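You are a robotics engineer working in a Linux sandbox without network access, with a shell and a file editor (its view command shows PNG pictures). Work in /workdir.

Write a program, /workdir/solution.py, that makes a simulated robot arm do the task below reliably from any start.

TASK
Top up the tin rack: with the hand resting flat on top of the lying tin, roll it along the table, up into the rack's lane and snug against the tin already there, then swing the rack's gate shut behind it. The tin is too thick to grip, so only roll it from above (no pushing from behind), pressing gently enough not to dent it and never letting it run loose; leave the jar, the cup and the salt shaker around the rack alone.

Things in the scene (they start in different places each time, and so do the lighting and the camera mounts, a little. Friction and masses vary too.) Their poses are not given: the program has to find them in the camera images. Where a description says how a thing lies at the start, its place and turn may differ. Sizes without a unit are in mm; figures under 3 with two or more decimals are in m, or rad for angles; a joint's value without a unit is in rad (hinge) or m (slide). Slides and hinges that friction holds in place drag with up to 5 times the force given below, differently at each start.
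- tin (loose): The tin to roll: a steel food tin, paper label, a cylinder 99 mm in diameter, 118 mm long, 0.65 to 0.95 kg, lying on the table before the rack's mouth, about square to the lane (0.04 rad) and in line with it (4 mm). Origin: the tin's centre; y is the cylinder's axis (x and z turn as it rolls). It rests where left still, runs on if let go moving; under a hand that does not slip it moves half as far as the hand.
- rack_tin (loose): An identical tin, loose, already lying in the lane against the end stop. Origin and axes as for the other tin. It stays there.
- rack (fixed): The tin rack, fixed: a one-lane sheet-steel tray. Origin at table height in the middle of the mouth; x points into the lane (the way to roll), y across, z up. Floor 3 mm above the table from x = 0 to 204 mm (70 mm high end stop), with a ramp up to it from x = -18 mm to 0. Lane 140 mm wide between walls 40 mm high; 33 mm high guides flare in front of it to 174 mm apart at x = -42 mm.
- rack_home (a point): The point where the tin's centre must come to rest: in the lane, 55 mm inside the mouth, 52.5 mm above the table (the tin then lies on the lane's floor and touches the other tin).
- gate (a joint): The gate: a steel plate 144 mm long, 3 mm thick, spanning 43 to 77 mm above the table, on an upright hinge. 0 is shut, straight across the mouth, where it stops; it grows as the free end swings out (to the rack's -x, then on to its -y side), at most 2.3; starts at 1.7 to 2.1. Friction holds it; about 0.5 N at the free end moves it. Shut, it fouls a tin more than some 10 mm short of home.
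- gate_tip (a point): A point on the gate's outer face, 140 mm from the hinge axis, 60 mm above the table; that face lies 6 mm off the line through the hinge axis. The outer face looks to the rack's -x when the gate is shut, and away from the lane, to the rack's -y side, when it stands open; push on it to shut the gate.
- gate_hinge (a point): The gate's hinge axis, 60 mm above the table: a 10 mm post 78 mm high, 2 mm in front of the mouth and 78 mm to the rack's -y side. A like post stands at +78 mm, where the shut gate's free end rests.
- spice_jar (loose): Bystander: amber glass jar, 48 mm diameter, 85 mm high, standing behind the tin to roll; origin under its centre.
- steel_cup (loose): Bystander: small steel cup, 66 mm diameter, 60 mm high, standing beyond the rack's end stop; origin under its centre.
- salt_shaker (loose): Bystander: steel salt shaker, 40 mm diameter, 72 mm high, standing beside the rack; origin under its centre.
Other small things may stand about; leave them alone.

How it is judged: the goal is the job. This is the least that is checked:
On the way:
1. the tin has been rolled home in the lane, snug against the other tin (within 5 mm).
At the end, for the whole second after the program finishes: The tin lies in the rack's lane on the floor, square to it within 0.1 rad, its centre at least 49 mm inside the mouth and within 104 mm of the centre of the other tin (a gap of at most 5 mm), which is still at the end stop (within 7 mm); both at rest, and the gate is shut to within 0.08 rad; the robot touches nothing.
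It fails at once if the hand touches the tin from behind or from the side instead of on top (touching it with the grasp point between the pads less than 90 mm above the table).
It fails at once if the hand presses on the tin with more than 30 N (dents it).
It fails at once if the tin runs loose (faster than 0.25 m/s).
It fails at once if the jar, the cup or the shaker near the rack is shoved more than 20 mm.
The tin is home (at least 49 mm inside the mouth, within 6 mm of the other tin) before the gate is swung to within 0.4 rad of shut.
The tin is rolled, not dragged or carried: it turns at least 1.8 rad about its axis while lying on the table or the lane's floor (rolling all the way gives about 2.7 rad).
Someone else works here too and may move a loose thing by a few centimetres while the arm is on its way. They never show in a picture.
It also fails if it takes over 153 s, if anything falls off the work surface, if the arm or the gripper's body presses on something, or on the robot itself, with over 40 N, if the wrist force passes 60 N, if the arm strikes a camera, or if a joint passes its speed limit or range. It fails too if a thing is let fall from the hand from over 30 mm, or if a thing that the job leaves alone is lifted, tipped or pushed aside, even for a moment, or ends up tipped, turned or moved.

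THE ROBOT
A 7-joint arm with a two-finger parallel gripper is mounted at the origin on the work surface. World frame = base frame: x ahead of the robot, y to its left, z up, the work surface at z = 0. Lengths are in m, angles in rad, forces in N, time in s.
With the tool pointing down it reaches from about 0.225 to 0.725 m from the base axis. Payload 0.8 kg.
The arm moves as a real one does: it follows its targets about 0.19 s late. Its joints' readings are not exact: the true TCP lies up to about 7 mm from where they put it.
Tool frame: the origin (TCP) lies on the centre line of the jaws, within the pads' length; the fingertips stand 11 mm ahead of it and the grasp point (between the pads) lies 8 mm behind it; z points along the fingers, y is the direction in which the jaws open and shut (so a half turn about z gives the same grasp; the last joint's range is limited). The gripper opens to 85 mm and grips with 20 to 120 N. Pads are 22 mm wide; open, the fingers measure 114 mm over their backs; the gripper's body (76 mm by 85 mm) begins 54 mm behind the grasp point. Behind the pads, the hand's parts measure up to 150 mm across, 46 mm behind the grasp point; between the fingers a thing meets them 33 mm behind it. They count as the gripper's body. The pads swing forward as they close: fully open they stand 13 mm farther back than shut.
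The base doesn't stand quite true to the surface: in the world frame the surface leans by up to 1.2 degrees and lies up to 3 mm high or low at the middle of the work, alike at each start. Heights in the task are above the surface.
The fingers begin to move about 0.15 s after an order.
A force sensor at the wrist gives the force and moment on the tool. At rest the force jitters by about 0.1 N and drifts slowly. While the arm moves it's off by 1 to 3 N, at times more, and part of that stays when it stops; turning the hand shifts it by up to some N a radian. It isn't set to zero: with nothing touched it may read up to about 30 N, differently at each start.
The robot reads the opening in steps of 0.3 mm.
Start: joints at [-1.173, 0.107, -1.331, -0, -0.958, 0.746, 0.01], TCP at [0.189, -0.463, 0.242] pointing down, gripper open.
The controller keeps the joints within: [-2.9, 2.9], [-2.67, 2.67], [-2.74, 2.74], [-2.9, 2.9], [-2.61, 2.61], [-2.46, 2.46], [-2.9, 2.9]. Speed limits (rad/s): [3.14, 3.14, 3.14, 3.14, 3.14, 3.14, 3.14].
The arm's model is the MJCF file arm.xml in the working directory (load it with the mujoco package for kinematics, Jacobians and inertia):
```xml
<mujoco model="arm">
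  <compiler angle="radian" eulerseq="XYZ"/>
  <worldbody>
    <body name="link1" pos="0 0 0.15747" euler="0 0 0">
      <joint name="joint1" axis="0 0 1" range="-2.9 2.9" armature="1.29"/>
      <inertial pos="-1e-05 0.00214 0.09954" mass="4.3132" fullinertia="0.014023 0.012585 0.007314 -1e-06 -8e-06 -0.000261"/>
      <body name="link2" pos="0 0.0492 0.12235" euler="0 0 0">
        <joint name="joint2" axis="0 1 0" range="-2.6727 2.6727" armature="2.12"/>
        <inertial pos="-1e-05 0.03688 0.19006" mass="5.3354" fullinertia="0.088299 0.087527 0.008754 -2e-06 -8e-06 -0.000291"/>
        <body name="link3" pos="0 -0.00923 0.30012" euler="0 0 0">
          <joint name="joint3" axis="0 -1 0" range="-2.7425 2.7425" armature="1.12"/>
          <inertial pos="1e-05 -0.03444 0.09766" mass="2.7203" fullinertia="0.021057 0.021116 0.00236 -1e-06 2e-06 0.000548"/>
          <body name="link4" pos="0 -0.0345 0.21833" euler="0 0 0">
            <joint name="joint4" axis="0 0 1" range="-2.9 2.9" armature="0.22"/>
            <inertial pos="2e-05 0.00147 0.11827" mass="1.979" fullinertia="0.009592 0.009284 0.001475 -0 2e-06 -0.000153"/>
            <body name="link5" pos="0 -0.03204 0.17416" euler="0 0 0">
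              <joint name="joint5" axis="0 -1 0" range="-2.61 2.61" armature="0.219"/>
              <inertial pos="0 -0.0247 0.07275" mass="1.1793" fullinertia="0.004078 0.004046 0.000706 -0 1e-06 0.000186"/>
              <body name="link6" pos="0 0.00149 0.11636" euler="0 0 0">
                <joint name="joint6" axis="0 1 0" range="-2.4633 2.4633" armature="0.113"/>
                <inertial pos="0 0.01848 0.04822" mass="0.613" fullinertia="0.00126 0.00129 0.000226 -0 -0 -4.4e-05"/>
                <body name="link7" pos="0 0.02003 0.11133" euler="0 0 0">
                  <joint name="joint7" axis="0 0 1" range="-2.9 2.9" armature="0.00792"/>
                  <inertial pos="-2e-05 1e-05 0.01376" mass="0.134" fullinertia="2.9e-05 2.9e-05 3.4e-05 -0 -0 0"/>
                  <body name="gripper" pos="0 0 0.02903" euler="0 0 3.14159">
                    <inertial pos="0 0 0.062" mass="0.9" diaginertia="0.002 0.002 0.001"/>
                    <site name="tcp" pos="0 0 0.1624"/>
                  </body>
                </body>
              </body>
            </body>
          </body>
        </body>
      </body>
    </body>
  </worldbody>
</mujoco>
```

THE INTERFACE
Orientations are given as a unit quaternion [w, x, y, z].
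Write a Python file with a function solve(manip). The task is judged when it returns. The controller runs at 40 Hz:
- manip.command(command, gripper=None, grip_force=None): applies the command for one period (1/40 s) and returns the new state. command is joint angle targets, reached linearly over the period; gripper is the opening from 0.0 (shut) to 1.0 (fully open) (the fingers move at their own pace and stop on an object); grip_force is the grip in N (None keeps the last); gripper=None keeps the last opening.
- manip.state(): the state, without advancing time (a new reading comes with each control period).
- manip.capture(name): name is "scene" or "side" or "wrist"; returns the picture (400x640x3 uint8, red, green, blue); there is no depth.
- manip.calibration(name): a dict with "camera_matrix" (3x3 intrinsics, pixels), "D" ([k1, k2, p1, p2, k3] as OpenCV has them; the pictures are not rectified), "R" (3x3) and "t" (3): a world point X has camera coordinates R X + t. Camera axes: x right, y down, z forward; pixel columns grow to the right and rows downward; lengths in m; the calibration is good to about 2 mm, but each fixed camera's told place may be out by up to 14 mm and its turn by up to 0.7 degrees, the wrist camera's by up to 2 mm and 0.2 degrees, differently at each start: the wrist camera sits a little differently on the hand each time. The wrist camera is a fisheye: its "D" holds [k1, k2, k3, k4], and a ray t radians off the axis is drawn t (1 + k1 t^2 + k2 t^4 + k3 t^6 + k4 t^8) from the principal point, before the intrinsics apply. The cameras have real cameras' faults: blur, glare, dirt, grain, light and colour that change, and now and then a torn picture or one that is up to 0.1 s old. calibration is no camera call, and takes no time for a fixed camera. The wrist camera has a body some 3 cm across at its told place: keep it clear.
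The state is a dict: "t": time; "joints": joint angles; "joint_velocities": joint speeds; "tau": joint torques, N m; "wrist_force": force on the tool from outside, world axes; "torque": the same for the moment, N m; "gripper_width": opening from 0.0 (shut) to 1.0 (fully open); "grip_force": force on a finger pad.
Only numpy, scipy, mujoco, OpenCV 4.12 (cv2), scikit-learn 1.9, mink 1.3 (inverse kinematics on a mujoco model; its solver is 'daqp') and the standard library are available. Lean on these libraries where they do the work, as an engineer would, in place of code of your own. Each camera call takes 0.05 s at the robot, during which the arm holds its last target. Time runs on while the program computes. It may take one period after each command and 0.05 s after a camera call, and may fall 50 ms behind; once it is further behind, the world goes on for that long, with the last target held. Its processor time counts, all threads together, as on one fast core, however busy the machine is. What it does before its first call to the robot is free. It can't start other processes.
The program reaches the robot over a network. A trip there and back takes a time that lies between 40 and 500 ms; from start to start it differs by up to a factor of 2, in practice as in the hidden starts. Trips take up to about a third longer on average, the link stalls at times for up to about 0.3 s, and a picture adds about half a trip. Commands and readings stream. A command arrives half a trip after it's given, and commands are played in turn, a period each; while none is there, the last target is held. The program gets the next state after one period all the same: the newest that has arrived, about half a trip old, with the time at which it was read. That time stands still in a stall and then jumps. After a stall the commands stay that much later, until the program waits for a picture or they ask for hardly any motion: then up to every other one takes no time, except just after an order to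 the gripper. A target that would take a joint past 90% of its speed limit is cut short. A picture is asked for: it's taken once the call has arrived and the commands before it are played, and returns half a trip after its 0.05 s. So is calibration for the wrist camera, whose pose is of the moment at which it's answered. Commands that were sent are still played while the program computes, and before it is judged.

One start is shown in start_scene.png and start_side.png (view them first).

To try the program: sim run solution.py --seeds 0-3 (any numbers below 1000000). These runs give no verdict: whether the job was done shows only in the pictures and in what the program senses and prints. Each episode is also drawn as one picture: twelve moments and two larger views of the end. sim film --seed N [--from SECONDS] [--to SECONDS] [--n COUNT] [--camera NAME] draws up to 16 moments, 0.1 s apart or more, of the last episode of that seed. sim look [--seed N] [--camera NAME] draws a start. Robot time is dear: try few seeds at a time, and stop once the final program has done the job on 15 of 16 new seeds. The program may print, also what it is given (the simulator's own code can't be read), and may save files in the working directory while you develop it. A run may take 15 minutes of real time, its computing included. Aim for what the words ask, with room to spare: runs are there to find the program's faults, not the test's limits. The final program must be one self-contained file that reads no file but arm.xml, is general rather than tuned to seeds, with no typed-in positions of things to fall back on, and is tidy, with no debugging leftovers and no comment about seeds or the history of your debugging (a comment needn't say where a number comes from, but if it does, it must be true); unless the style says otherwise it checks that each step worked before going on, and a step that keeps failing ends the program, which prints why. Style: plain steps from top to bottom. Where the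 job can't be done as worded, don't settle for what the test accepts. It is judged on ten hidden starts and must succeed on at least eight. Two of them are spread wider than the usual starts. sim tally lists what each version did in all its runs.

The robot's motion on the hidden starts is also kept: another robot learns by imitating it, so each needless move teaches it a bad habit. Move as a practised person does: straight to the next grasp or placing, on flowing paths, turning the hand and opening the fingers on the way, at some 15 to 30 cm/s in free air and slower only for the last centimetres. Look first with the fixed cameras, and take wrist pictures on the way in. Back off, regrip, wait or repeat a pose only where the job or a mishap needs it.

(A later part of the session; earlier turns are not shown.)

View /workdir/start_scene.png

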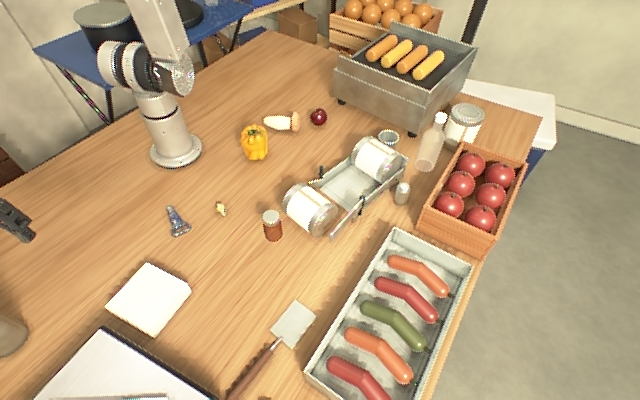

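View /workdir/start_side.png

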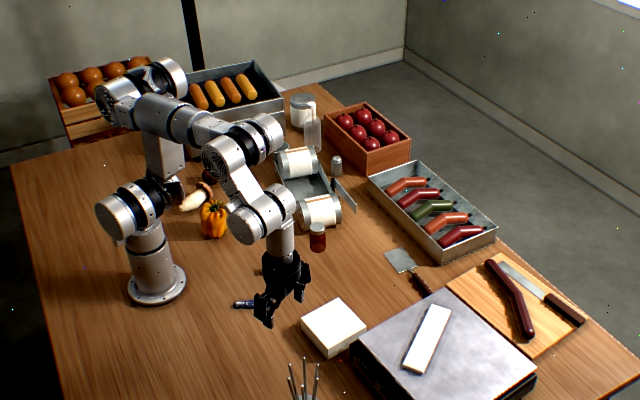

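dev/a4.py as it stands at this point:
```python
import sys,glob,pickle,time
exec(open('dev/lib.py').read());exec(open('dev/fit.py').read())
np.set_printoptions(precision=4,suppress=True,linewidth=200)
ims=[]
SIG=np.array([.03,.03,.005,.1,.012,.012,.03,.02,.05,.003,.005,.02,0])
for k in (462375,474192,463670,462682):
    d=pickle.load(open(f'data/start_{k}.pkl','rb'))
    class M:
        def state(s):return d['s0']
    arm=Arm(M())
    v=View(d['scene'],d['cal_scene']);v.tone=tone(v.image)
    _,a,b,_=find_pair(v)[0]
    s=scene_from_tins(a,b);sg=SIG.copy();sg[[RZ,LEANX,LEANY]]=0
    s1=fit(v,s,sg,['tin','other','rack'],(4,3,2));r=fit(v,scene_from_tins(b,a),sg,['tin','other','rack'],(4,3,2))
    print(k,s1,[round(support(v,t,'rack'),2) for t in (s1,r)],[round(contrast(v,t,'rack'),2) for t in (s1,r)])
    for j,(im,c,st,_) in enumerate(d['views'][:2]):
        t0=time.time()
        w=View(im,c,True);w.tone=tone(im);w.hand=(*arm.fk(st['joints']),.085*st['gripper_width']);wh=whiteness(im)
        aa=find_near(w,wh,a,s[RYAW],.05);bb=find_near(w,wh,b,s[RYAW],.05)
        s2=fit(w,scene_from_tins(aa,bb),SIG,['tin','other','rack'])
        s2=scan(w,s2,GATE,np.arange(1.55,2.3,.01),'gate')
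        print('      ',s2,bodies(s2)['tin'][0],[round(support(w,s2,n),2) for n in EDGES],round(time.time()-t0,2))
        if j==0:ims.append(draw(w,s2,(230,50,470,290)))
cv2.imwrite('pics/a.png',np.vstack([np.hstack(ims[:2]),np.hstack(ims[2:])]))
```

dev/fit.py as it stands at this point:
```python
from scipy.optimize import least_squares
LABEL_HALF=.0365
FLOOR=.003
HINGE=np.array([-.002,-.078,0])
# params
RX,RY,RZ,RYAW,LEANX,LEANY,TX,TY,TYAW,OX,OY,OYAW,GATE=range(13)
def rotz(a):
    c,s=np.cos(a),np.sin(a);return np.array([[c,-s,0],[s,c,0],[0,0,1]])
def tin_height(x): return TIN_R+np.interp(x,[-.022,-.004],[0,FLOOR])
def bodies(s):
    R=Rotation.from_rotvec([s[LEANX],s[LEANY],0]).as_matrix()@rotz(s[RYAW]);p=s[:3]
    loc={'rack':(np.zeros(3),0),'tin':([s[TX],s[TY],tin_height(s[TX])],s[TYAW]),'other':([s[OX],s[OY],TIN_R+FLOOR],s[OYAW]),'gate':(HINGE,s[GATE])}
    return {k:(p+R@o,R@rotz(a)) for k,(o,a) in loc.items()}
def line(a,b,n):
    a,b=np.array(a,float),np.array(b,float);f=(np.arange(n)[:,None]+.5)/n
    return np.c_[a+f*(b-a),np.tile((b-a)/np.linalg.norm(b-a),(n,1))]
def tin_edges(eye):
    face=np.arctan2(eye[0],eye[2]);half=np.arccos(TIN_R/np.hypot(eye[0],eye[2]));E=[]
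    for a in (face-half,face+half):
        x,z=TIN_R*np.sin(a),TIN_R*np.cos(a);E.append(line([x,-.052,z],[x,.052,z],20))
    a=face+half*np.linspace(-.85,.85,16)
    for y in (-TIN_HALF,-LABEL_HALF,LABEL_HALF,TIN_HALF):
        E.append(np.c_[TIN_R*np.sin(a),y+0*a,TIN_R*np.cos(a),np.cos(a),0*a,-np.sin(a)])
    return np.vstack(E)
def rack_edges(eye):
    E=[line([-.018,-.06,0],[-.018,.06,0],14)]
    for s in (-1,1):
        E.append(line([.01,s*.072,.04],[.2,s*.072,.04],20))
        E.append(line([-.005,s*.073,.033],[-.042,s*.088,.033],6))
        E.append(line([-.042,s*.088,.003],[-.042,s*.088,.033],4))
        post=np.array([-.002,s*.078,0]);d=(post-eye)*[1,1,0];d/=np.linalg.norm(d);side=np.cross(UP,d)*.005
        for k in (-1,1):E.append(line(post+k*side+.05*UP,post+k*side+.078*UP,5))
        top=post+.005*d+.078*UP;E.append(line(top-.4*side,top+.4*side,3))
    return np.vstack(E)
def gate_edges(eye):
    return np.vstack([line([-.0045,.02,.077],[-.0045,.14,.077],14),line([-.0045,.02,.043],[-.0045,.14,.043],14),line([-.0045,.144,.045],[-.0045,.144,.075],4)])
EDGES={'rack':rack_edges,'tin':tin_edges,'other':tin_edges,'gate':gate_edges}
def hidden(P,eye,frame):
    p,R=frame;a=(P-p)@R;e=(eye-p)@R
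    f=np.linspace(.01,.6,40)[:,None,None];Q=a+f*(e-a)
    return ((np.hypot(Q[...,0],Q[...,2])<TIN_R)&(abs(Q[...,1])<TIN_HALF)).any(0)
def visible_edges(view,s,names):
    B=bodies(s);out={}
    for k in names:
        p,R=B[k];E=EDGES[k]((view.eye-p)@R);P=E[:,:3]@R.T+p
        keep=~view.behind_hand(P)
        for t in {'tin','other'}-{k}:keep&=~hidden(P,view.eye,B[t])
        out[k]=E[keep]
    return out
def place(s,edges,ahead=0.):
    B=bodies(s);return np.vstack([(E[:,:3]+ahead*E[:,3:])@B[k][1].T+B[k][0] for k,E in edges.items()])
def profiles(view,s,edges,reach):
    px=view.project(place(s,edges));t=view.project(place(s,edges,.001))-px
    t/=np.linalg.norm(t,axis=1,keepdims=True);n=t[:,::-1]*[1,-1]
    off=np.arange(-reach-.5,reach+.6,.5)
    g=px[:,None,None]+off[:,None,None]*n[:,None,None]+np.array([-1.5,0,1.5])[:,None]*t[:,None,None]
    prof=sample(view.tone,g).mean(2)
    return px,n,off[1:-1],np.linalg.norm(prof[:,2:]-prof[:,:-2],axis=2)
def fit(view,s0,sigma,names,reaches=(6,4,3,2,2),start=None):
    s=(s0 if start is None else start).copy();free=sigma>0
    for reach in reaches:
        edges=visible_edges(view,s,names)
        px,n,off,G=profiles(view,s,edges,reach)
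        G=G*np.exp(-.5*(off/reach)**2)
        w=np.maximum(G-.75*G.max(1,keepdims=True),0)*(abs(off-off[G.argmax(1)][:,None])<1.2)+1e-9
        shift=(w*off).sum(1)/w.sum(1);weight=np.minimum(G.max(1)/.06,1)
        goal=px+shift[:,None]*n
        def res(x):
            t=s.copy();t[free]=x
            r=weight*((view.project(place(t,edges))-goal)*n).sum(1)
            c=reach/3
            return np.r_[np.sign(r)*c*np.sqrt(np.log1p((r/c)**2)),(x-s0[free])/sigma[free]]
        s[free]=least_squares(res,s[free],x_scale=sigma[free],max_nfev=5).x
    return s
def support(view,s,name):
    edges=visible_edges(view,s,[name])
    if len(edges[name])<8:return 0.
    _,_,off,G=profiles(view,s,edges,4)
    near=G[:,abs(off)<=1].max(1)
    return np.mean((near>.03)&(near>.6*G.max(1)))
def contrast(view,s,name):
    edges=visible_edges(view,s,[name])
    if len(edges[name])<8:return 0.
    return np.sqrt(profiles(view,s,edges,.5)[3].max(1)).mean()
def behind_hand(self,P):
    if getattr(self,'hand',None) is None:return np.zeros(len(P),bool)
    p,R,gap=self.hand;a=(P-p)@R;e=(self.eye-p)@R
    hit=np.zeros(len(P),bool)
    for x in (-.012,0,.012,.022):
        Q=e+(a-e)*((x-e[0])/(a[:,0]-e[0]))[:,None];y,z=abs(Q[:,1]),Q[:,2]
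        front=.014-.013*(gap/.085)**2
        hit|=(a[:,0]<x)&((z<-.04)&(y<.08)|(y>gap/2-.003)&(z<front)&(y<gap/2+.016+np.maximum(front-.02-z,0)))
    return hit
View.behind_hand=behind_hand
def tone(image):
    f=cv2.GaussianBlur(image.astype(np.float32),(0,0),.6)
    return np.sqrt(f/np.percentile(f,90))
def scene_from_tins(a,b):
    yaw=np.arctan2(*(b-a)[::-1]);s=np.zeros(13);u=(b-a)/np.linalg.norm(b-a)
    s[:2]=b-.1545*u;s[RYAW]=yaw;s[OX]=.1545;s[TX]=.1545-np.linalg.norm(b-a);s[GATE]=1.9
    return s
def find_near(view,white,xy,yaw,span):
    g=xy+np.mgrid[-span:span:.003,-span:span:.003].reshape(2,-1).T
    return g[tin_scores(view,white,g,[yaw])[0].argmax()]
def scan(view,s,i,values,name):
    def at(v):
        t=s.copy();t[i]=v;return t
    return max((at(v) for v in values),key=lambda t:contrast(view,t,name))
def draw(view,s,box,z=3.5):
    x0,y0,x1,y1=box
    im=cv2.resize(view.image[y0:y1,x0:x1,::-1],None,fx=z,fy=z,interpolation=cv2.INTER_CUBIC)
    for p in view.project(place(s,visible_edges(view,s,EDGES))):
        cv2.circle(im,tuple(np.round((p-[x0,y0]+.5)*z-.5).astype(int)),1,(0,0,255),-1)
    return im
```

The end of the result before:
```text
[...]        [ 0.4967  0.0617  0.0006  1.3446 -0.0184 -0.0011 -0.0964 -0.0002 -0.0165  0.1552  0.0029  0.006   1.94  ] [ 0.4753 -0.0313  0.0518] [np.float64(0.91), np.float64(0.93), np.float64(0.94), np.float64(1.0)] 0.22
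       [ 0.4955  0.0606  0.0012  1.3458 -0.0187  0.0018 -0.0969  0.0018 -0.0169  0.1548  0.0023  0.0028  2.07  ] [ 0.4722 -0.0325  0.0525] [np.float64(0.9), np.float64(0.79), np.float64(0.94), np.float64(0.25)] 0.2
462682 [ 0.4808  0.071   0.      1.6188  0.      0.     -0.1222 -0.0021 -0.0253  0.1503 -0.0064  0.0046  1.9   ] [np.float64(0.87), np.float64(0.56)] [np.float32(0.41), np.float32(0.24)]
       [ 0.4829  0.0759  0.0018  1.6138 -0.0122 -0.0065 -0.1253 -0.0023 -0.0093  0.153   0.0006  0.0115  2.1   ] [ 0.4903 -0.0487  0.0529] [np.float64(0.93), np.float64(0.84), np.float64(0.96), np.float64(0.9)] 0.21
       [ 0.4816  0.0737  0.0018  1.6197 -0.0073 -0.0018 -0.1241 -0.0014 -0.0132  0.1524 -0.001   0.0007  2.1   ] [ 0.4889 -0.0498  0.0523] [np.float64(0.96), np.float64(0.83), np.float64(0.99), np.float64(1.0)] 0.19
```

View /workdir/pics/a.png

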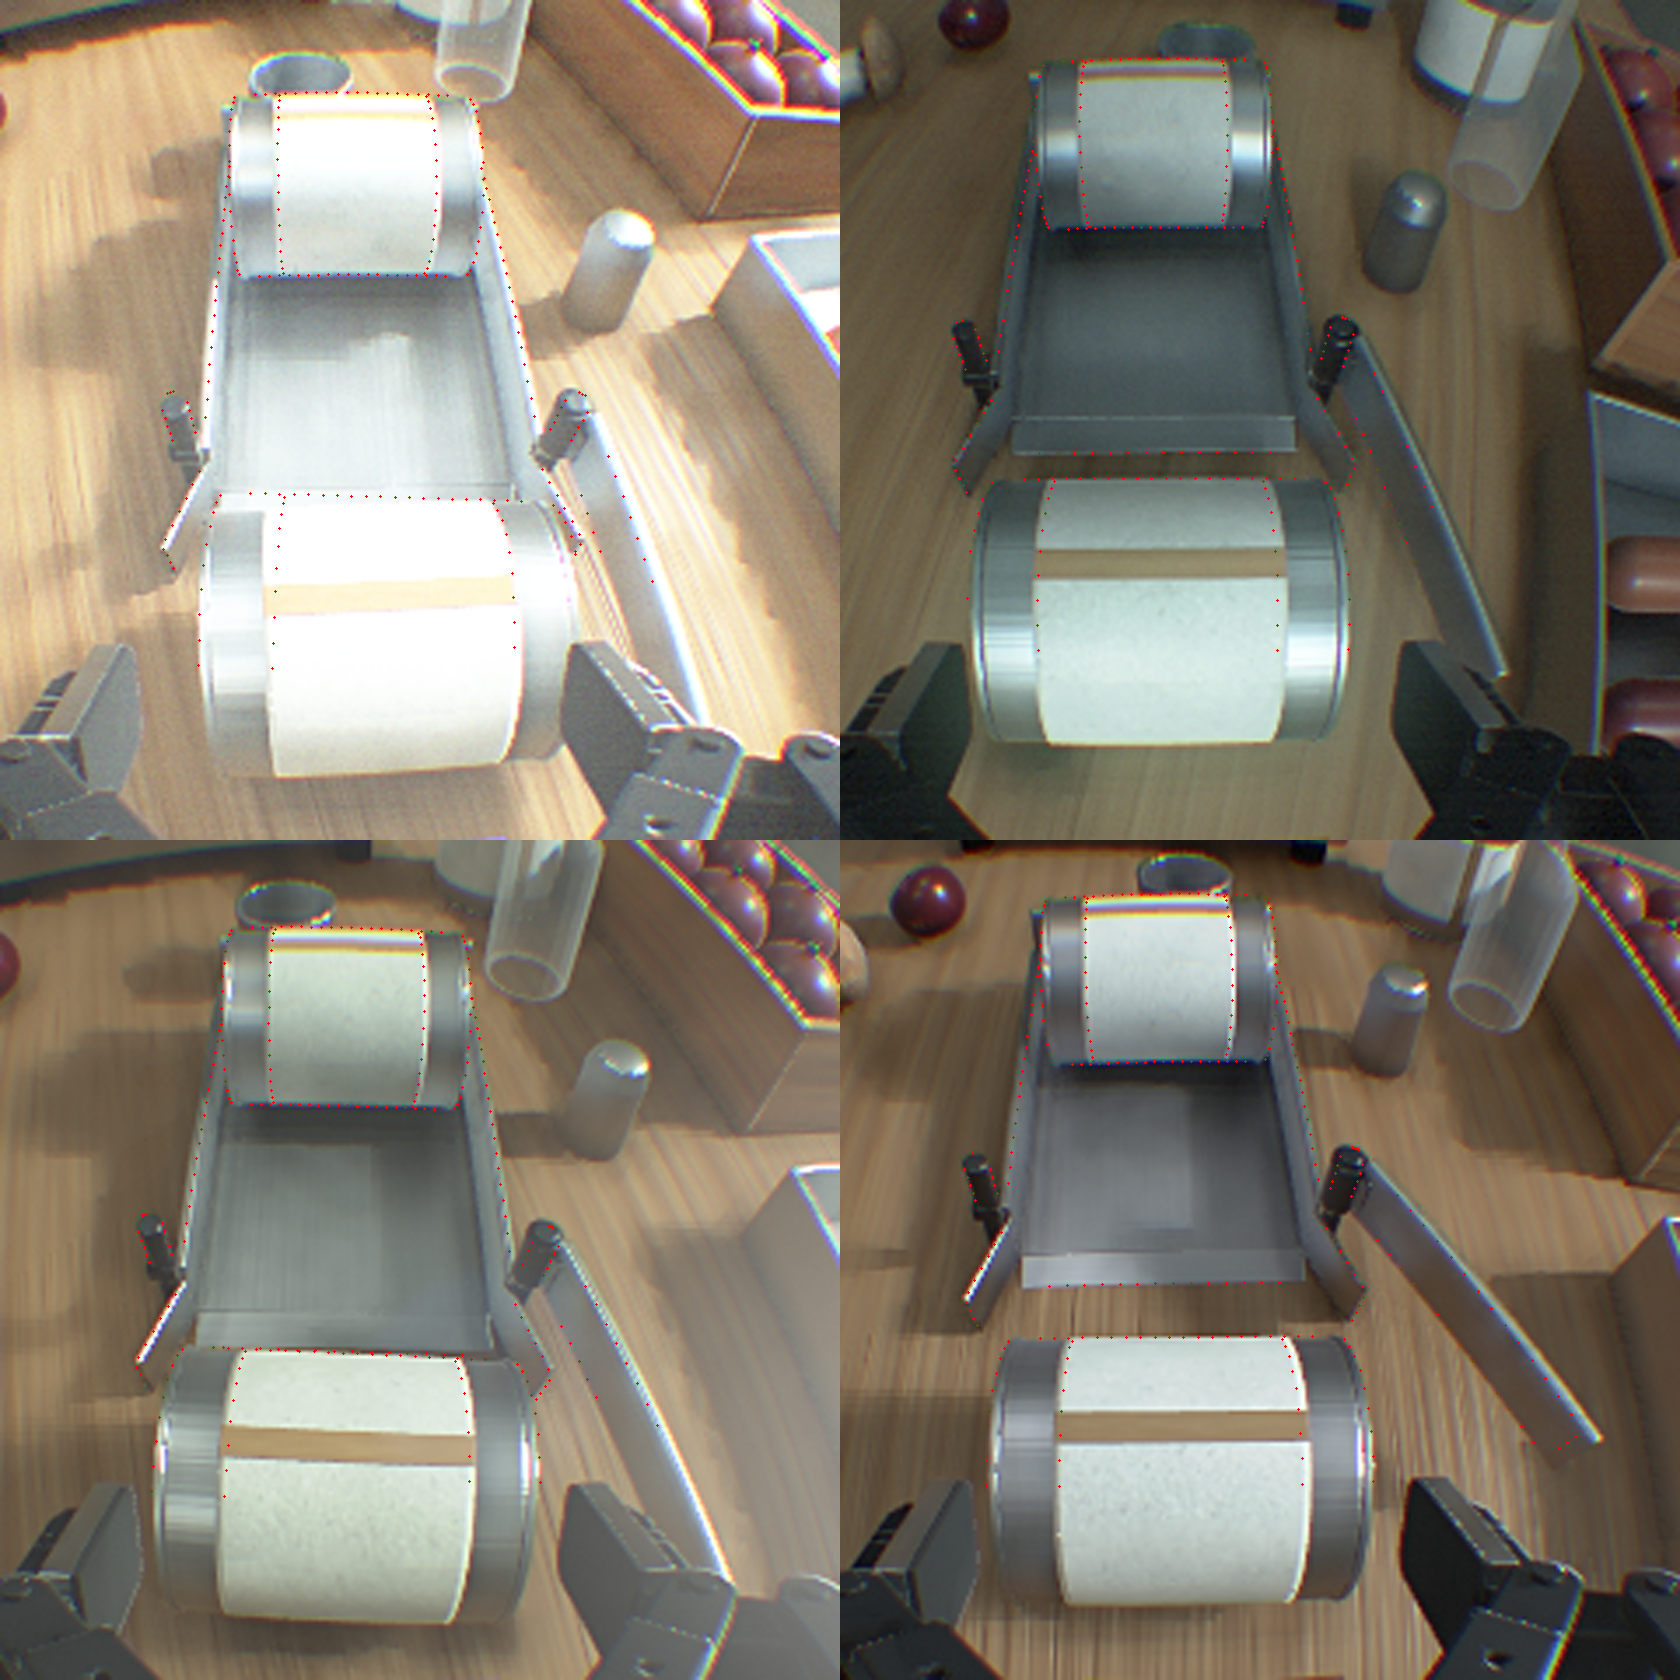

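```bash
cd /workdir; python - <<'E'
s=open('dev/fit.py').read()
s=s.replace("LABEL_HALF=.0365","LABEL_HALF=.038").replace("((z<-.04)&(y<.08)|(y>gap/2-.003)&(z<front)","((z<-.054-x)&(y<.08)|(y>gap/2-.003)&(z<front)").replace("for x in (-.012,0,.012,.022)","for x in (-.011,0,.011)")
open('dev/fit.py','w').write(s)
E
python dev/a4.py
cat > dev/pre.py <<'E'
import pickle
SIG=np.array([.03,.03,.005,.1,.012,.012,.03,.02,.05,.003,.005,.02,0])
def approach(m):
    arm=Arm(m);d={}
    d['scene']=m.capture('scene');d['cal_scene']=m.calibration('scene');d['s0']=m.state()
    _,a,b,_=find_pair(View(d['scene'],d['cal_scene']))[0]
    yaw=np.arctan2(*(b-a)[::-1]);u=np.array([np.cos(yaw),np.sin(yaw),0]);T=np.r_[a,0]
    p0=arm.p.copy();y0=np.arctan2(arm.R[1,0],arm.R[0,0]);p1=T-.04*u+.16*UP;res=hand_frame(y0,np.pi/2).T@arm.R;rv=Rotation.from_matrix(res).as_rotvec()
    n=110
    for i in range(1,n+1):
        x=i/n;x=x**3*(10-15*x+6*x*x)
        arm.step(p0+(p1-p0)*x,hand_frame(y0+(yaw-y0)*x,np.pi/2+(.9-np.pi/2)*x)@Rotation.from_rotvec(rv*(1-x)).as_matrix())
    d['views']=[]
    def snap():
        arm.hold(.3);im=m.capture('wrist');c=m.calibration('wrist');st=m.state();d['views'].append((im,c,st,None))
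        w=View(im,c,True);w.tone=tone(im);w.hand=(*arm.fk(st['joints']),.085*st['gripper_width']);return w
    w=snap();wh=whiteness(w.image)
    s=fit(w,scene_from_tins(find_near(w,wh,a,yaw,.05),find_near(w,wh,b,yaw,.05)),SIG,['tin','other','rack'])
    d['fit']=s;print(s.round(4))
    return arm,d,s,snap
E
cat > dev/e2_body.py <<'E'
def solve(m):
    arm,d,s,snap=approach(m)
    C,Rt=bodies(s)['tin'];yaw=s[RYAW]+s[TYAW];u=rotz(yaw)[:,0];PH=.38;R=hand_frame(yaw,PH)
    tip=R@[-.011,0,.011]
    arm.grip=0.
    arm.move(C+(TIN_R+.008)*UP-tip,R,1.5);arm.hold(.8)
    f0=np.mean([l[1]['wrist_force'] for l in arm.log[-6:]],0);d['f0']=f0;d['i0']=len(arm.log);d['u']=u;d['C']=C;d['R']=R
    for i in range(400):
        st=arm.step(arm.p-.002*DT*UP,R)
        if st['wrist_force'][2]-f0[2]>4:break
    arm.hold(2.5)
    print(arm.state['wrist_force']-f0,arm.p+tip-C)
    arm.move(arm.p+.0005*UP,R,.1);arm.hold(1.5)
    print(arm.state['wrist_force']-f0,arm.p+tip-C)
    arm.move(arm.p+.01*UP,R,.8);snap()
    d['log']=arm.log
    pickle.dump(d,open(f'data/e2.pkl','wb'))
E
cat dev/lib.py dev/fit.py dev/pre.py dev/e2_body.py > dev/e2.py; sim run dev/e2.py --seeds 3; python -c "import matplotlib; print(matplotlib.__version__)"
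```

```text
462375 [ 0.4719  0.0183  0.      1.3029  0.      0.     -0.0873  0.0012  0.0082  0.1561 -0.0013  0.0061  1.9   ] [np.float64(0.84), np.float64(0.83)] [np.float32(0.46), np.float32(0.34)]
       [ 0.4886  0.011   0.0017  1.309  -0.0109 -0.0052 -0.0857  0.0011  0.0227  0.1524  0.0039  0.0061  1.75  ] [ 0.4651 -0.071   0.0519] [np.float64(0.87), np.float64(0.74), np.float64(0.96), np.float64(1.0)] 0.24
       [ 0.4874  0.0107  0.0009  1.3185 -0.0144 -0.0036 -0.0868  0.0023  0.025   0.1522  0.0019  0.0011  1.75  ] [ 0.4633 -0.0721  0.0515] [np.float64(0.91), np.float64(0.8), np.float64(0.87), np.float64(0.83)] 0.24
474192 [ 0.5393  0.0353  0.      1.8182  0.      0.     -0.1113  0.0022 -0.0046  0.1526 -0.001  -0.003   1.9   ] [np.float64(0.86), np.float64(0.48)] [np.float32(0.36), np.float32(0.22)]
       [ 0.5333  0.0432 -0.0001  1.8142 -0.0081 -0.012  -0.1123 -0.0023  0.0094  0.1542 -0.0001  0.0023  1.82  ] [ 0.562  -0.0649  0.0506] [np.float64(0.88), np.float64(1.0), np.float64(0.97), np.float64(1.0)] 0.24
       [ 0.532   0.0429 -0.0014  1.811  -0.0088 -0.01   -0.1123 -0.0023  0.0015  0.1542 -0.0004  0.0058  1.81  ] [ 0.5604 -0.0651  0.0494] [np.float64(0.87), np.float64(0.9), np.float64(0.98), np.float64(1.0)] 0.24
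463670 [ 0.4863  0.072   0.      1.3494  0.      0.     -0.0965 -0.0021 -0.0298  0.1525 -0.005   0.002   1.9   ] [np.float64(0.87), np.float64(0.54)] [np.float32(0.46), np.float32(0.29)]
       [ 0.4968  0.0625 -0.0007  1.3442 -0.0138  0.0001 -0.0958 -0.0003 -0.0153  0.1552  0.0029  0.0119  1.94  ] [ 0.4756 -0.0301  0.05  ] [np.float64(0.91), np.float64(0.94), np.float64(0.95), np.float64(1.0)] 0.24
       [ 0.4961  0.0626 -0.0003  1.3444 -0.0164  0.002  -0.0974  0.0002 -0.0176  0.1545  0.0026  0.0063  1.92  ] [ 0.4741 -0.0315  0.0508] [np.float64(0.9), np.float64(0.93), np.float64(0.94), np.float64(1.0)] 0.24
462682 [ 0.4808  0.0711  0.      1.6183  0.      0.     -0.1223 -0.0028 -0.025   0.1502 -0.0066  0.0024  1.9   ] [np.float64(0.88), np.float64(0.54)] [np.float32(0.41), np.float32(0.24)]
       [ 0.4826  0.0768  0.0003  1.6131 -0.0089 -0.0036 -0.1246 -0.0029 -0.0014  0.1534  0.0007  0.0136  2.11  ] [ 0.4906 -0.0471  0.0509] [np.float64(0.92), np.float64(0.94), np.float64(0.96), np.float64(0.88)] 0.23
       [ 0.4816  0.0748  0.001   1.6176 -0.0084  0.0005 -0.1243 -0.0019 -0.0205  0.1528 -0.0005  0.0049  2.1   ] [ 0.4894 -0.0489  0.0515] [np.float64(0.96), np.float64(0.96), np.float64(0.98), np.float64(0.9)] 0.24
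seed 3: ran (21.8 s, 0.25 s of it while the program computed)
  peaks (forces smoothed over 0.04 s; joint_speed as a share of its limit): {'wrist_N': 7.35, 'joint_speed': 0.54}
  printed:
    [ 4.8220e-01  7.6700e-02  5.0000e-04  1.6116e+00 -8.9000e-03 -6.8000e-03
     -1.2430e-01 -3.7000e-03  3.6000e-03  1.5310e-01  1.0000e-04  6.7000e-03
      1.9000e+00]
    [0.7617932  0.22303055 7.4728681 ] [0.      0.      0.04515]
    [0.7303365  0.36916301 7.4204951 ] [0.      0.      0.04565]
seed 3 drawn, picture: /workdir/pics/film_7_3.png
1 run
Traceback (most recent call last):
  File "<string>", line 1, in <module>
    import matplotlib; print(matplotlib.__version__)
    ^^^^^^^^^^^^^^^^^
ModuleNotFoundError: No module named 'matplotlib'
```

```bash
cd /workdir; cat > dev/a5.py <<'E'
import sys,glob,pickle,time
exec(open('dev/lib.py').read());exec(open('dev/fit.py').read())
np.set_printoptions(precision=2,suppress=True,linewidth=200)
d=pickle.load(open('data/e2.pkl','rb'))
class M:
    def state(s):return d['s0']
a=Arm(M());tip=d['R']@[-.011,0,.011];L=d['log'];i0=d['i0'];q00=L[i0][1]
for i in range(i0,len(L),8):
    q,s=L[i];print(i,'%.2f'%s['t'],'cmd %.2f'%((a.fk(q)[0]+tip-d['C'])[2]*1e3-49.5),(a.fk(s['joints'])[0]+tip-d['C'])*1e3-[0,0,49.5],s['wrist_force']-d['f0'],(s['torque']-q00['torque'])*100,(s['joints']-q)*1e3,s['tau']-q00['tau'])
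E
python dev/a5.py
```

```text
213 7.53 cmd 7.95 [ 0.37 -0.27  8.31] [ 0.18 -0.05  0.01] [0. 0. 0.] [ 0.36 -1.8   0.22 -0.81  0.4  -0.73  0.38] [0. 0. 0. 0. 0. 0. 0.]
221 7.73 cmd 7.55 [ 0.21 -0.11  8.26] [ 0.22 -0.14  0.2 ] [-1.01 -0.39  2.43] [ 0.12 -1.51  0.23  0.06 -0.16  0.03  0.58] [ 0.01  0.03 -0.21  0.02  0.    0.01 -0.  ]
229 7.92 cmd 7.15 [ 0.13 -0.08  8.14] [ 0.04 -0.08  0.08] [-0.68  0.85  2.39] [-0.04 -1.71  0.2   0.37 -0.55  0.3   1.05] [ 0.02  0.04 -0.49  0.03  0.    0.01  0.01]
237 8.08 cmd 6.75 [ 0.1  -0.07  8.08] [ 0.18 -0.19  0.  ] [-1.06 -0.03  0.89] [-0.12 -2.18  0.17  0.58 -0.89  0.48  1.55] [ 0.02  0.08 -0.74  0.01  0.    0.01  0.02]
245 8.29 cmd 6.35 [ 0.06 -0.04  7.93] [0.15 0.01 0.1 ] [-1.05  0.08  0.72] [-0.18 -2.5   0.14  0.76 -1.17  0.63  1.82] [ 0.04  0.08 -1.05 -0.04  0.08 -0.02  0.02]
253 8.55 cmd 5.95 [-0.04  0.05  7.58] [ 0.13 -0.23  0.01] [-0.66  0.41  0.13] [-0.22 -2.3   0.1   0.96 -1.48  0.78  1.72] [ 0.2   0.05 -1.36 -0.25  0.39 -0.16  0.01]
261 8.75 cmd 5.55 [-0.12  0.12  7.31] [0.21 0.04 0.05] [-0.41 -0.62  1.29] [-0.27 -2.31  0.07  1.14 -1.77  0.94  1.75] [ 0.35  0.02 -1.57 -0.5   0.76 -0.32  0.01]
269 8.92 cmd 5.15 [-0.17  0.16  7.14] [0.1  0.07 0.1 ] [-0.32  0.15  0.77] [-0.31 -2.53  0.08  1.34 -2.06  1.11  1.85] [ 0.54  0.11 -1.71 -0.76  1.15 -0.49  0.01]
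277 9.14 cmd 4.75 [-0.05  0.09  6.63] [0.05 0.   0.01] [-0.19  0.55  1.33] [-0.39 -2.37  0.02  1.51 -1.54  1.27  1.77] [ 0.83  0.03 -1.88 -1.22  1.24 -0.77  0.02]
285 9.34 cmd 4.35 [ 0.12 -0.01  6.1 ] [-0.12  0.09  0.11] [-1.43  0.62  0.8 ] [-0.4  -2.42  0.    1.46 -1.21  0.85  1.79] [ 1.17  0.02 -1.99 -1.43  1.22 -0.81  0.02]
293 9.55 cmd 3.95 [ 0.02 -0.11  5.51] [-0.09  0.13  0.28] [-1.12  0.15  1.04] [-0.45 -2.4  -0.03  0.92 -1.15  0.69  1.77] [ 1.56  0.04 -2.06 -1.42  1.24 -0.8   0.01]
301 9.73 cmd 3.55 [ 0.01 -0.16  5.06] [0.11 0.11 0.29] [-1.65 -0.45  1.34] [-0.5  -2.46 -0.08  0.77 -1.1   0.62  1.8 ] [ 1.97  0.02 -2.1  -1.41  1.23 -0.81  0.02]
309 9.93 cmd 3.15 [-0.02 -0.19  4.57] [-0.05 -0.08  0.43] [-0.22 -0.73  1.25] [-0.56 -2.36 -0.12  0.68 -1.06  0.56  1.73] [ 2.47 -0.   -2.11 -1.42  1.23 -0.82  0.02]
317 10.13 cmd 2.75 [-0.03 -0.21  4.17] [-0.1   0.14  0.5 ] [-0.42  0.02  1.17] [-0.6  -2.38 -0.15  0.66 -1.07  0.56  1.73] [ 3.02  0.01 -2.06 -1.42  1.24 -0.81  0.01]
325 10.32 cmd 2.35 [-0.02 -0.04  3.78] [0.01 0.1  0.2 ] [-0.99  0.8   1.53] [-0.28 -2.41 -0.21  0.7  -1.07  0.56  1.76] [ 2.65 -0.04 -1.98 -1.42  1.23 -0.81 -0.01]
333 10.53 cmd 1.95 [-0.02  0.02  3.34] [0.05 0.18 0.37] [-0.61  1.28  1.04] [-0.16 -2.37 -0.23  0.65 -1.05  0.53  1.74] [ 2.72 -0.07 -1.85 -1.42  1.23 -0.8   0.02]
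341 10.71 cmd 1.55 [-0.02  0.03  3.07] [0.02 0.15 0.42] [-0.19  0.1   1.54] [-0.17 -2.59 -0.27  0.72 -1.14  0.59  1.87] [ 2.73  0.01 -1.72 -1.41  1.21 -0.81  0.02]
349 10.88 cmd 1.15 [-0.05  0.04  2.65] [0.07 0.09 0.23] [-0.84  0.84  1.88] [-0.17 -2.58 -0.31  0.69 -1.15  0.57  1.9 ] [ 2.74 -0.07 -1.54 -1.42  1.22 -0.81  0.02]
357 11.08 cmd 0.75 [-0.05  0.05  2.24] [0.24 0.3  0.11] [-0.25  0.32  2.37] [-0.17 -2.57 -0.35  0.7  -1.13  0.58  1.85] [ 2.72 -0.04 -1.29 -1.42  1.23 -0.81  0.02]
365 11.34 cmd 0.35 [-0.07  0.06  1.71] [0.07 0.11 0.22] [-0.69 -0.51  1.44] [-0.16 -2.37 -0.39  0.63 -1.05  0.53  1.73] [ 2.73 -0.06 -0.92 -1.42  1.22 -0.81  0.  ]
373 11.55 cmd -0.05 [-0.08  0.06  1.34] [0.02 0.08 0.1 ] [-0.41 -0.66  0.56] [-0.18 -2.43 -0.43  0.66 -1.08  0.55  1.75] [ 2.73 -0.07 -0.56 -1.43  1.22 -0.81  0.01]
381 11.73 cmd -0.45 [-0.08  0.07  1.01] [0.06 0.23 0.12] [-1.08 -0.84  1.91] [-0.17 -2.58 -0.47  0.69 -1.15  0.56  1.85] [ 2.74 -0.02 -0.2  -1.44  1.22 -0.81  0.02]
389 11.93 cmd -0.85 [-0.1   0.08  0.52] [0.13 0.23 0.12] [-0.67  0.31  1.57] [-0.17 -2.43 -0.52  0.64 -1.08  0.54  1.77] [ 2.73 -0.14  0.23 -1.43  1.21 -0.8   0.01]
397 12.12 cmd -1.25 [-0.01  0.02  0.15] [0.13 0.33 0.26] [-0.23 -0.31  0.49] [-0.16 -2.41 -0.25  0.64 -1.06  0.5   1.77] [ 2.72 -0.17 -0.13 -1.43  1.2  -0.8   0.  ]
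405 12.35 cmd -1.65 [ 0.02 -0.02 -0.25] [0.21 0.26 0.17] [-0.84  0.31  0.92] [-0.16 -2.35 -0.09  0.62 -1.05  0.52  1.69] [ 2.72 -0.13 -0.18 -1.43  1.21 -0.81  0.01]
413 12.51 cmd -2.05 [ 0.02 -0.01 -0.54] [-0.16  0.33  0.15] [-0.27 -0.82  1.41] [-0.17 -2.55 -0.13  0.67 -1.13  0.55  1.82] [ 2.72 -0.08 -0.19 -1.43  1.21 -0.8   0.01]
421 12.74 cmd -2.45 [-0.    0.01 -1.04] [-0.04  0.21  0.18] [-1.92 -0.52  0.95] [-0.16 -2.4  -0.19  0.64 -1.06  0.52  1.71] [ 2.74 -0.13 -0.16 -1.44  1.2  -0.81  0.01]
429 12.93 cmd -2.85 [-0.02  0.03 -1.3 ] [0.07 0.14 0.21] [ 2.61 -1.18 -0.15] [-0.19 -2.53 -0.21  0.8  -1.19  0.69  1.78] [ 2.76 -0.08 -0.09 -1.48  1.24 -0.82 -0.  ]
437 13.12 cmd -3.25 [-0.03  0.12 -1.38] [-0.12  0.33  0.8 ] [12.66 -0.84 -1.72] [-0.19 -2.73 -0.19  1.24 -1.41  1.1   1.81] [ 2.74  0.21 -0.02 -1.71  1.32 -0.98  0.02]
445 13.33 cmd -3.65 [-0.04  0.21 -1.48] [0.08 0.18 1.97] [32.42 -1.4  -3.04] [-0.16 -2.9  -0.09  1.58 -1.73  1.41  1.77] [ 2.73  0.68 -0.03 -1.94  1.51 -1.1   0.01]
453 13.55 cmd -4.05 [-0.04  0.21 -1.57] [0.29 0.24 3.42] [58.31  0.41 -3.54] [-0.19 -2.92  0.34  1.86 -2.02  1.91  1.7 ] [ 2.77  1.18 -0.91 -2.27  1.77 -1.38  0.01]
461 13.71 cmd -4.35 [-0.05  0.28 -1.66] [0.35 0.09 4.53] [80.26  1.48 -3.55] [-0.18 -2.96  0.44  2.16 -2.21  2.23  1.67] [ 2.75  1.72 -1.4  -2.58  2.   -1.61  0.02]
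469 13.95 cmd -4.35 [-0.07  0.4  -1.74] [0.48 0.26 6.12] [105.6    0.56  -6.51] [-0.12 -2.3   0.63  2.52 -2.23  2.58  1.05] [ 2.76  2.23 -1.68 -2.89  2.23 -1.81  0.02]
477 14.13 cmd -4.35 [-0.08  0.51 -1.77] [0.55 0.22 6.63] [116.5   -0.08  -9.42] [-0.06 -1.88  0.71  2.83 -2.24  2.84  0.56] [ 2.75  2.51 -1.6  -2.98  2.31 -1.88  0.02]
485 14.35 cmd -4.35 [-0.1   0.63 -1.8 ] [ 0.88 -0.08  7.31] [129.21  -0.13 -10.84] [-0.01 -1.4   0.79  3.18 -2.27  3.12  0.05] [ 2.74  2.73 -1.53 -3.05  2.39 -1.93  0.02]
493 14.48 cmd -4.35 [-0.1   0.65 -1.81] [0.81 0.11 7.35] [130.1   -0.91 -11.26] [ 0.01 -1.31  0.83  3.22 -2.28  3.17 -0.08] [ 2.75  2.81 -1.52 -3.07  2.42 -1.93  0.02]
501 14.75 cmd -4.35 [-0.1   0.66 -1.81] [0.83 0.25 7.31] [131.49  -1.02 -11.24] [ 0.02 -1.29  0.82  3.24 -2.26  3.18 -0.1 ] [ 2.74  2.83 -1.51 -3.08  2.41 -1.95  0.01]
509 14.94 cmd -4.35 [-0.1   0.65 -1.81] [0.77 0.27 7.34] [130.8   -1.52 -11.01] [ 0.   -1.3   0.82  3.24 -2.28  3.19 -0.12] [ 2.75  2.84 -1.5  -3.07  2.42 -1.94  0.01]
517 15.13 cmd -4.35 [-0.1   0.66 -1.81] [0.73 0.34 7.39] [131.45  -1.15 -11.85] [ 0.02 -1.3   0.82  3.24 -2.27  3.19 -0.11] [ 2.74  2.83 -1.52 -3.07  2.43 -1.93  0.03]
525 15.35 cmd -4.35 [-0.09  0.66 -1.8 ] [0.76 0.14 7.36] [131.57  -1.02 -11.17] [ 0.02 -1.31  0.83  3.25 -2.27  3.18 -0.1 ] [ 2.74  2.84 -1.52 -3.07  2.41 -1.94  0.01]
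533 15.55 cmd -4.35 [-0.1   0.65 -1.81] [0.79 0.24 7.34] [130.88  -1.07 -12.68] [ 0.01 -1.29  0.83  3.24 -2.27  3.18 -0.11] [ 2.74  2.85 -1.52 -3.07  2.41 -1.95  0.02]
541 15.72 cmd -4.35 [-0.09  0.66 -1.81] [0.67 0.15 7.32] [131.15  -1.71 -11.63] [ 0.02 -1.29  0.83  3.24 -2.26  3.18 -0.11] [ 2.74  2.84 -1.51 -3.09  2.41 -1.93  0.02]
549 15.93 cmd -4.35 [-0.09  0.66 -1.8 ] [0.8  0.22 7.4 ] [131.9   -0.72 -11.72] [ 0.02 -1.3   0.83  3.25 -2.28  3.18 -0.11] [ 2.73  2.83 -1.52 -3.08  2.41 -1.94  0.03]
557 16.14 cmd -4.35 [-0.1   0.66 -1.8 ] [0.6  0.16 7.51] [131.56  -0.2  -11.53] [ 0.02 -1.31  0.82  3.24 -2.27  3.19 -0.11] [ 2.74  2.84 -1.52 -3.07  2.42 -1.93  0.01]
565 16.28 cmd -3.85 [-0.1   0.65 -1.81] [0.87 0.18 7.48] [131.26  -0.78 -12.08] [ 0.06 -0.44  0.9   3.02 -1.9   3.   -0.72] [ 2.74  2.83 -1.51 -3.07  2.42 -1.94  0.03]
573 16.55 cmd -3.85 [-0.1   0.66 -1.81] [0.82 0.19 7.47] [131.31  -0.73 -11.19] [ 0.07 -0.45  0.9   3.02 -1.9   3.   -0.72] [ 2.73  2.83 -1.52 -3.07  2.42 -1.93  0.01]
581 16.75 cmd -3.85 [-0.1   0.67 -1.82] [0.8  0.17 7.45] [130.99  -0.02 -11.85] [ 0.08 -0.42  0.88  3.03 -1.9   3.   -0.72] [ 2.74  2.83 -1.51 -3.07  2.41 -1.95  0.  ]
589 16.94 cmd -3.85 [-0.1   0.66 -1.8 ] [0.61 0.44 7.39] [131.48  -0.56 -11.27] [ 0.07 -0.45  0.9   3.03 -1.89  3.01 -0.72] [ 2.68  1.39 -1.59 -3.    2.3  -1.89  0.06]
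597 17.14 cmd -3.85 [-0.1   0.66 -1.81] [0.7  0.39 7.25] [130.68  -1.6  -10.91] [ 0.07 -0.45  0.89  3.02 -1.9   3.   -0.73] [ 2.66  1.08 -1.63 -2.97  2.24 -1.88  0.09]
605 17.35 cmd -3.85 [-0.1   0.66 -1.81] [0.9  0.19 7.44] [131.9   -1.23 -11.94] [ 0.07 -0.44  0.9   3.02 -1.89  3.01 -0.71] [ 2.65  1.06 -1.63 -2.97  2.23 -1.86  0.1 ]
613 17.55 cmd -3.85 [-0.1   0.66 -1.8 ] [0.76 0.08 7.36] [130.74  -1.53 -11.25] [ 0.07 -0.44  0.91  3.02 -1.9   3.01 -0.72] [ 2.65  1.05 -1.62 -2.96  2.23 -1.87  0.1 ]
621 17.74 cmd -3.85 [-0.1   0.66 -1.81] [0.57 0.57 7.33] [131.46  -0.55 -11.68] [ 0.08 -0.43  0.89  3.03 -1.89  3.   -0.72] [ 2.65  1.05 -1.62 -2.96  2.23 -1.87  0.09]
629 17.94 cmd -3.36 [-0.09  0.66 -1.81] [0.82 0.22 7.44] [132.23  -0.74 -11.72] [ 0.13  0.4   0.97  2.81 -1.52  2.8  -1.32] [ 2.65  1.05 -1.63 -2.96  2.22 -1.86  0.09]
637 18.15 cmd -0.01 [-0.1   0.66 -1.81] [0.79 0.19 7.63] [131.27  -0.6  -11.54] [ 0.52  6.11  1.4   1.3   1.    1.57 -5.38] [ 2.66  1.06 -1.62 -2.96  2.23 -1.86  0.09]
645 18.35 cmd 4.35 [-0.1   0.66 -1.82] [0.73 0.34 7.61] [131.21  -1.76 -10.94] [  1.02  13.48   1.85  -0.7    4.25  -0.1  -10.73] [ 2.66  1.05 -1.63 -2.97  2.22 -1.88  0.1 ]
653 18.53 cmd 6.13 [-0.09  0.66 -1.81] [0.87 0.3  7.45] [131.72  -0.63 -11.58] [  1.23  16.45   2.02  -1.51   5.56  -0.79 -12.91] [ 2.59 -0.24 -1.69 -2.91  2.13 -1.84  0.12]
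661 18.72 cmd 6.15 [-0.08  0.6  -1.78] [0.63 0.34 6.94] [121.7   -0.58 -10.48] [  1.25  15.98   1.79  -1.78   5.69  -1.04 -11.4 ] [ 2.16 -4.37 -2.09 -2.5   1.44 -1.58  0.15]
```

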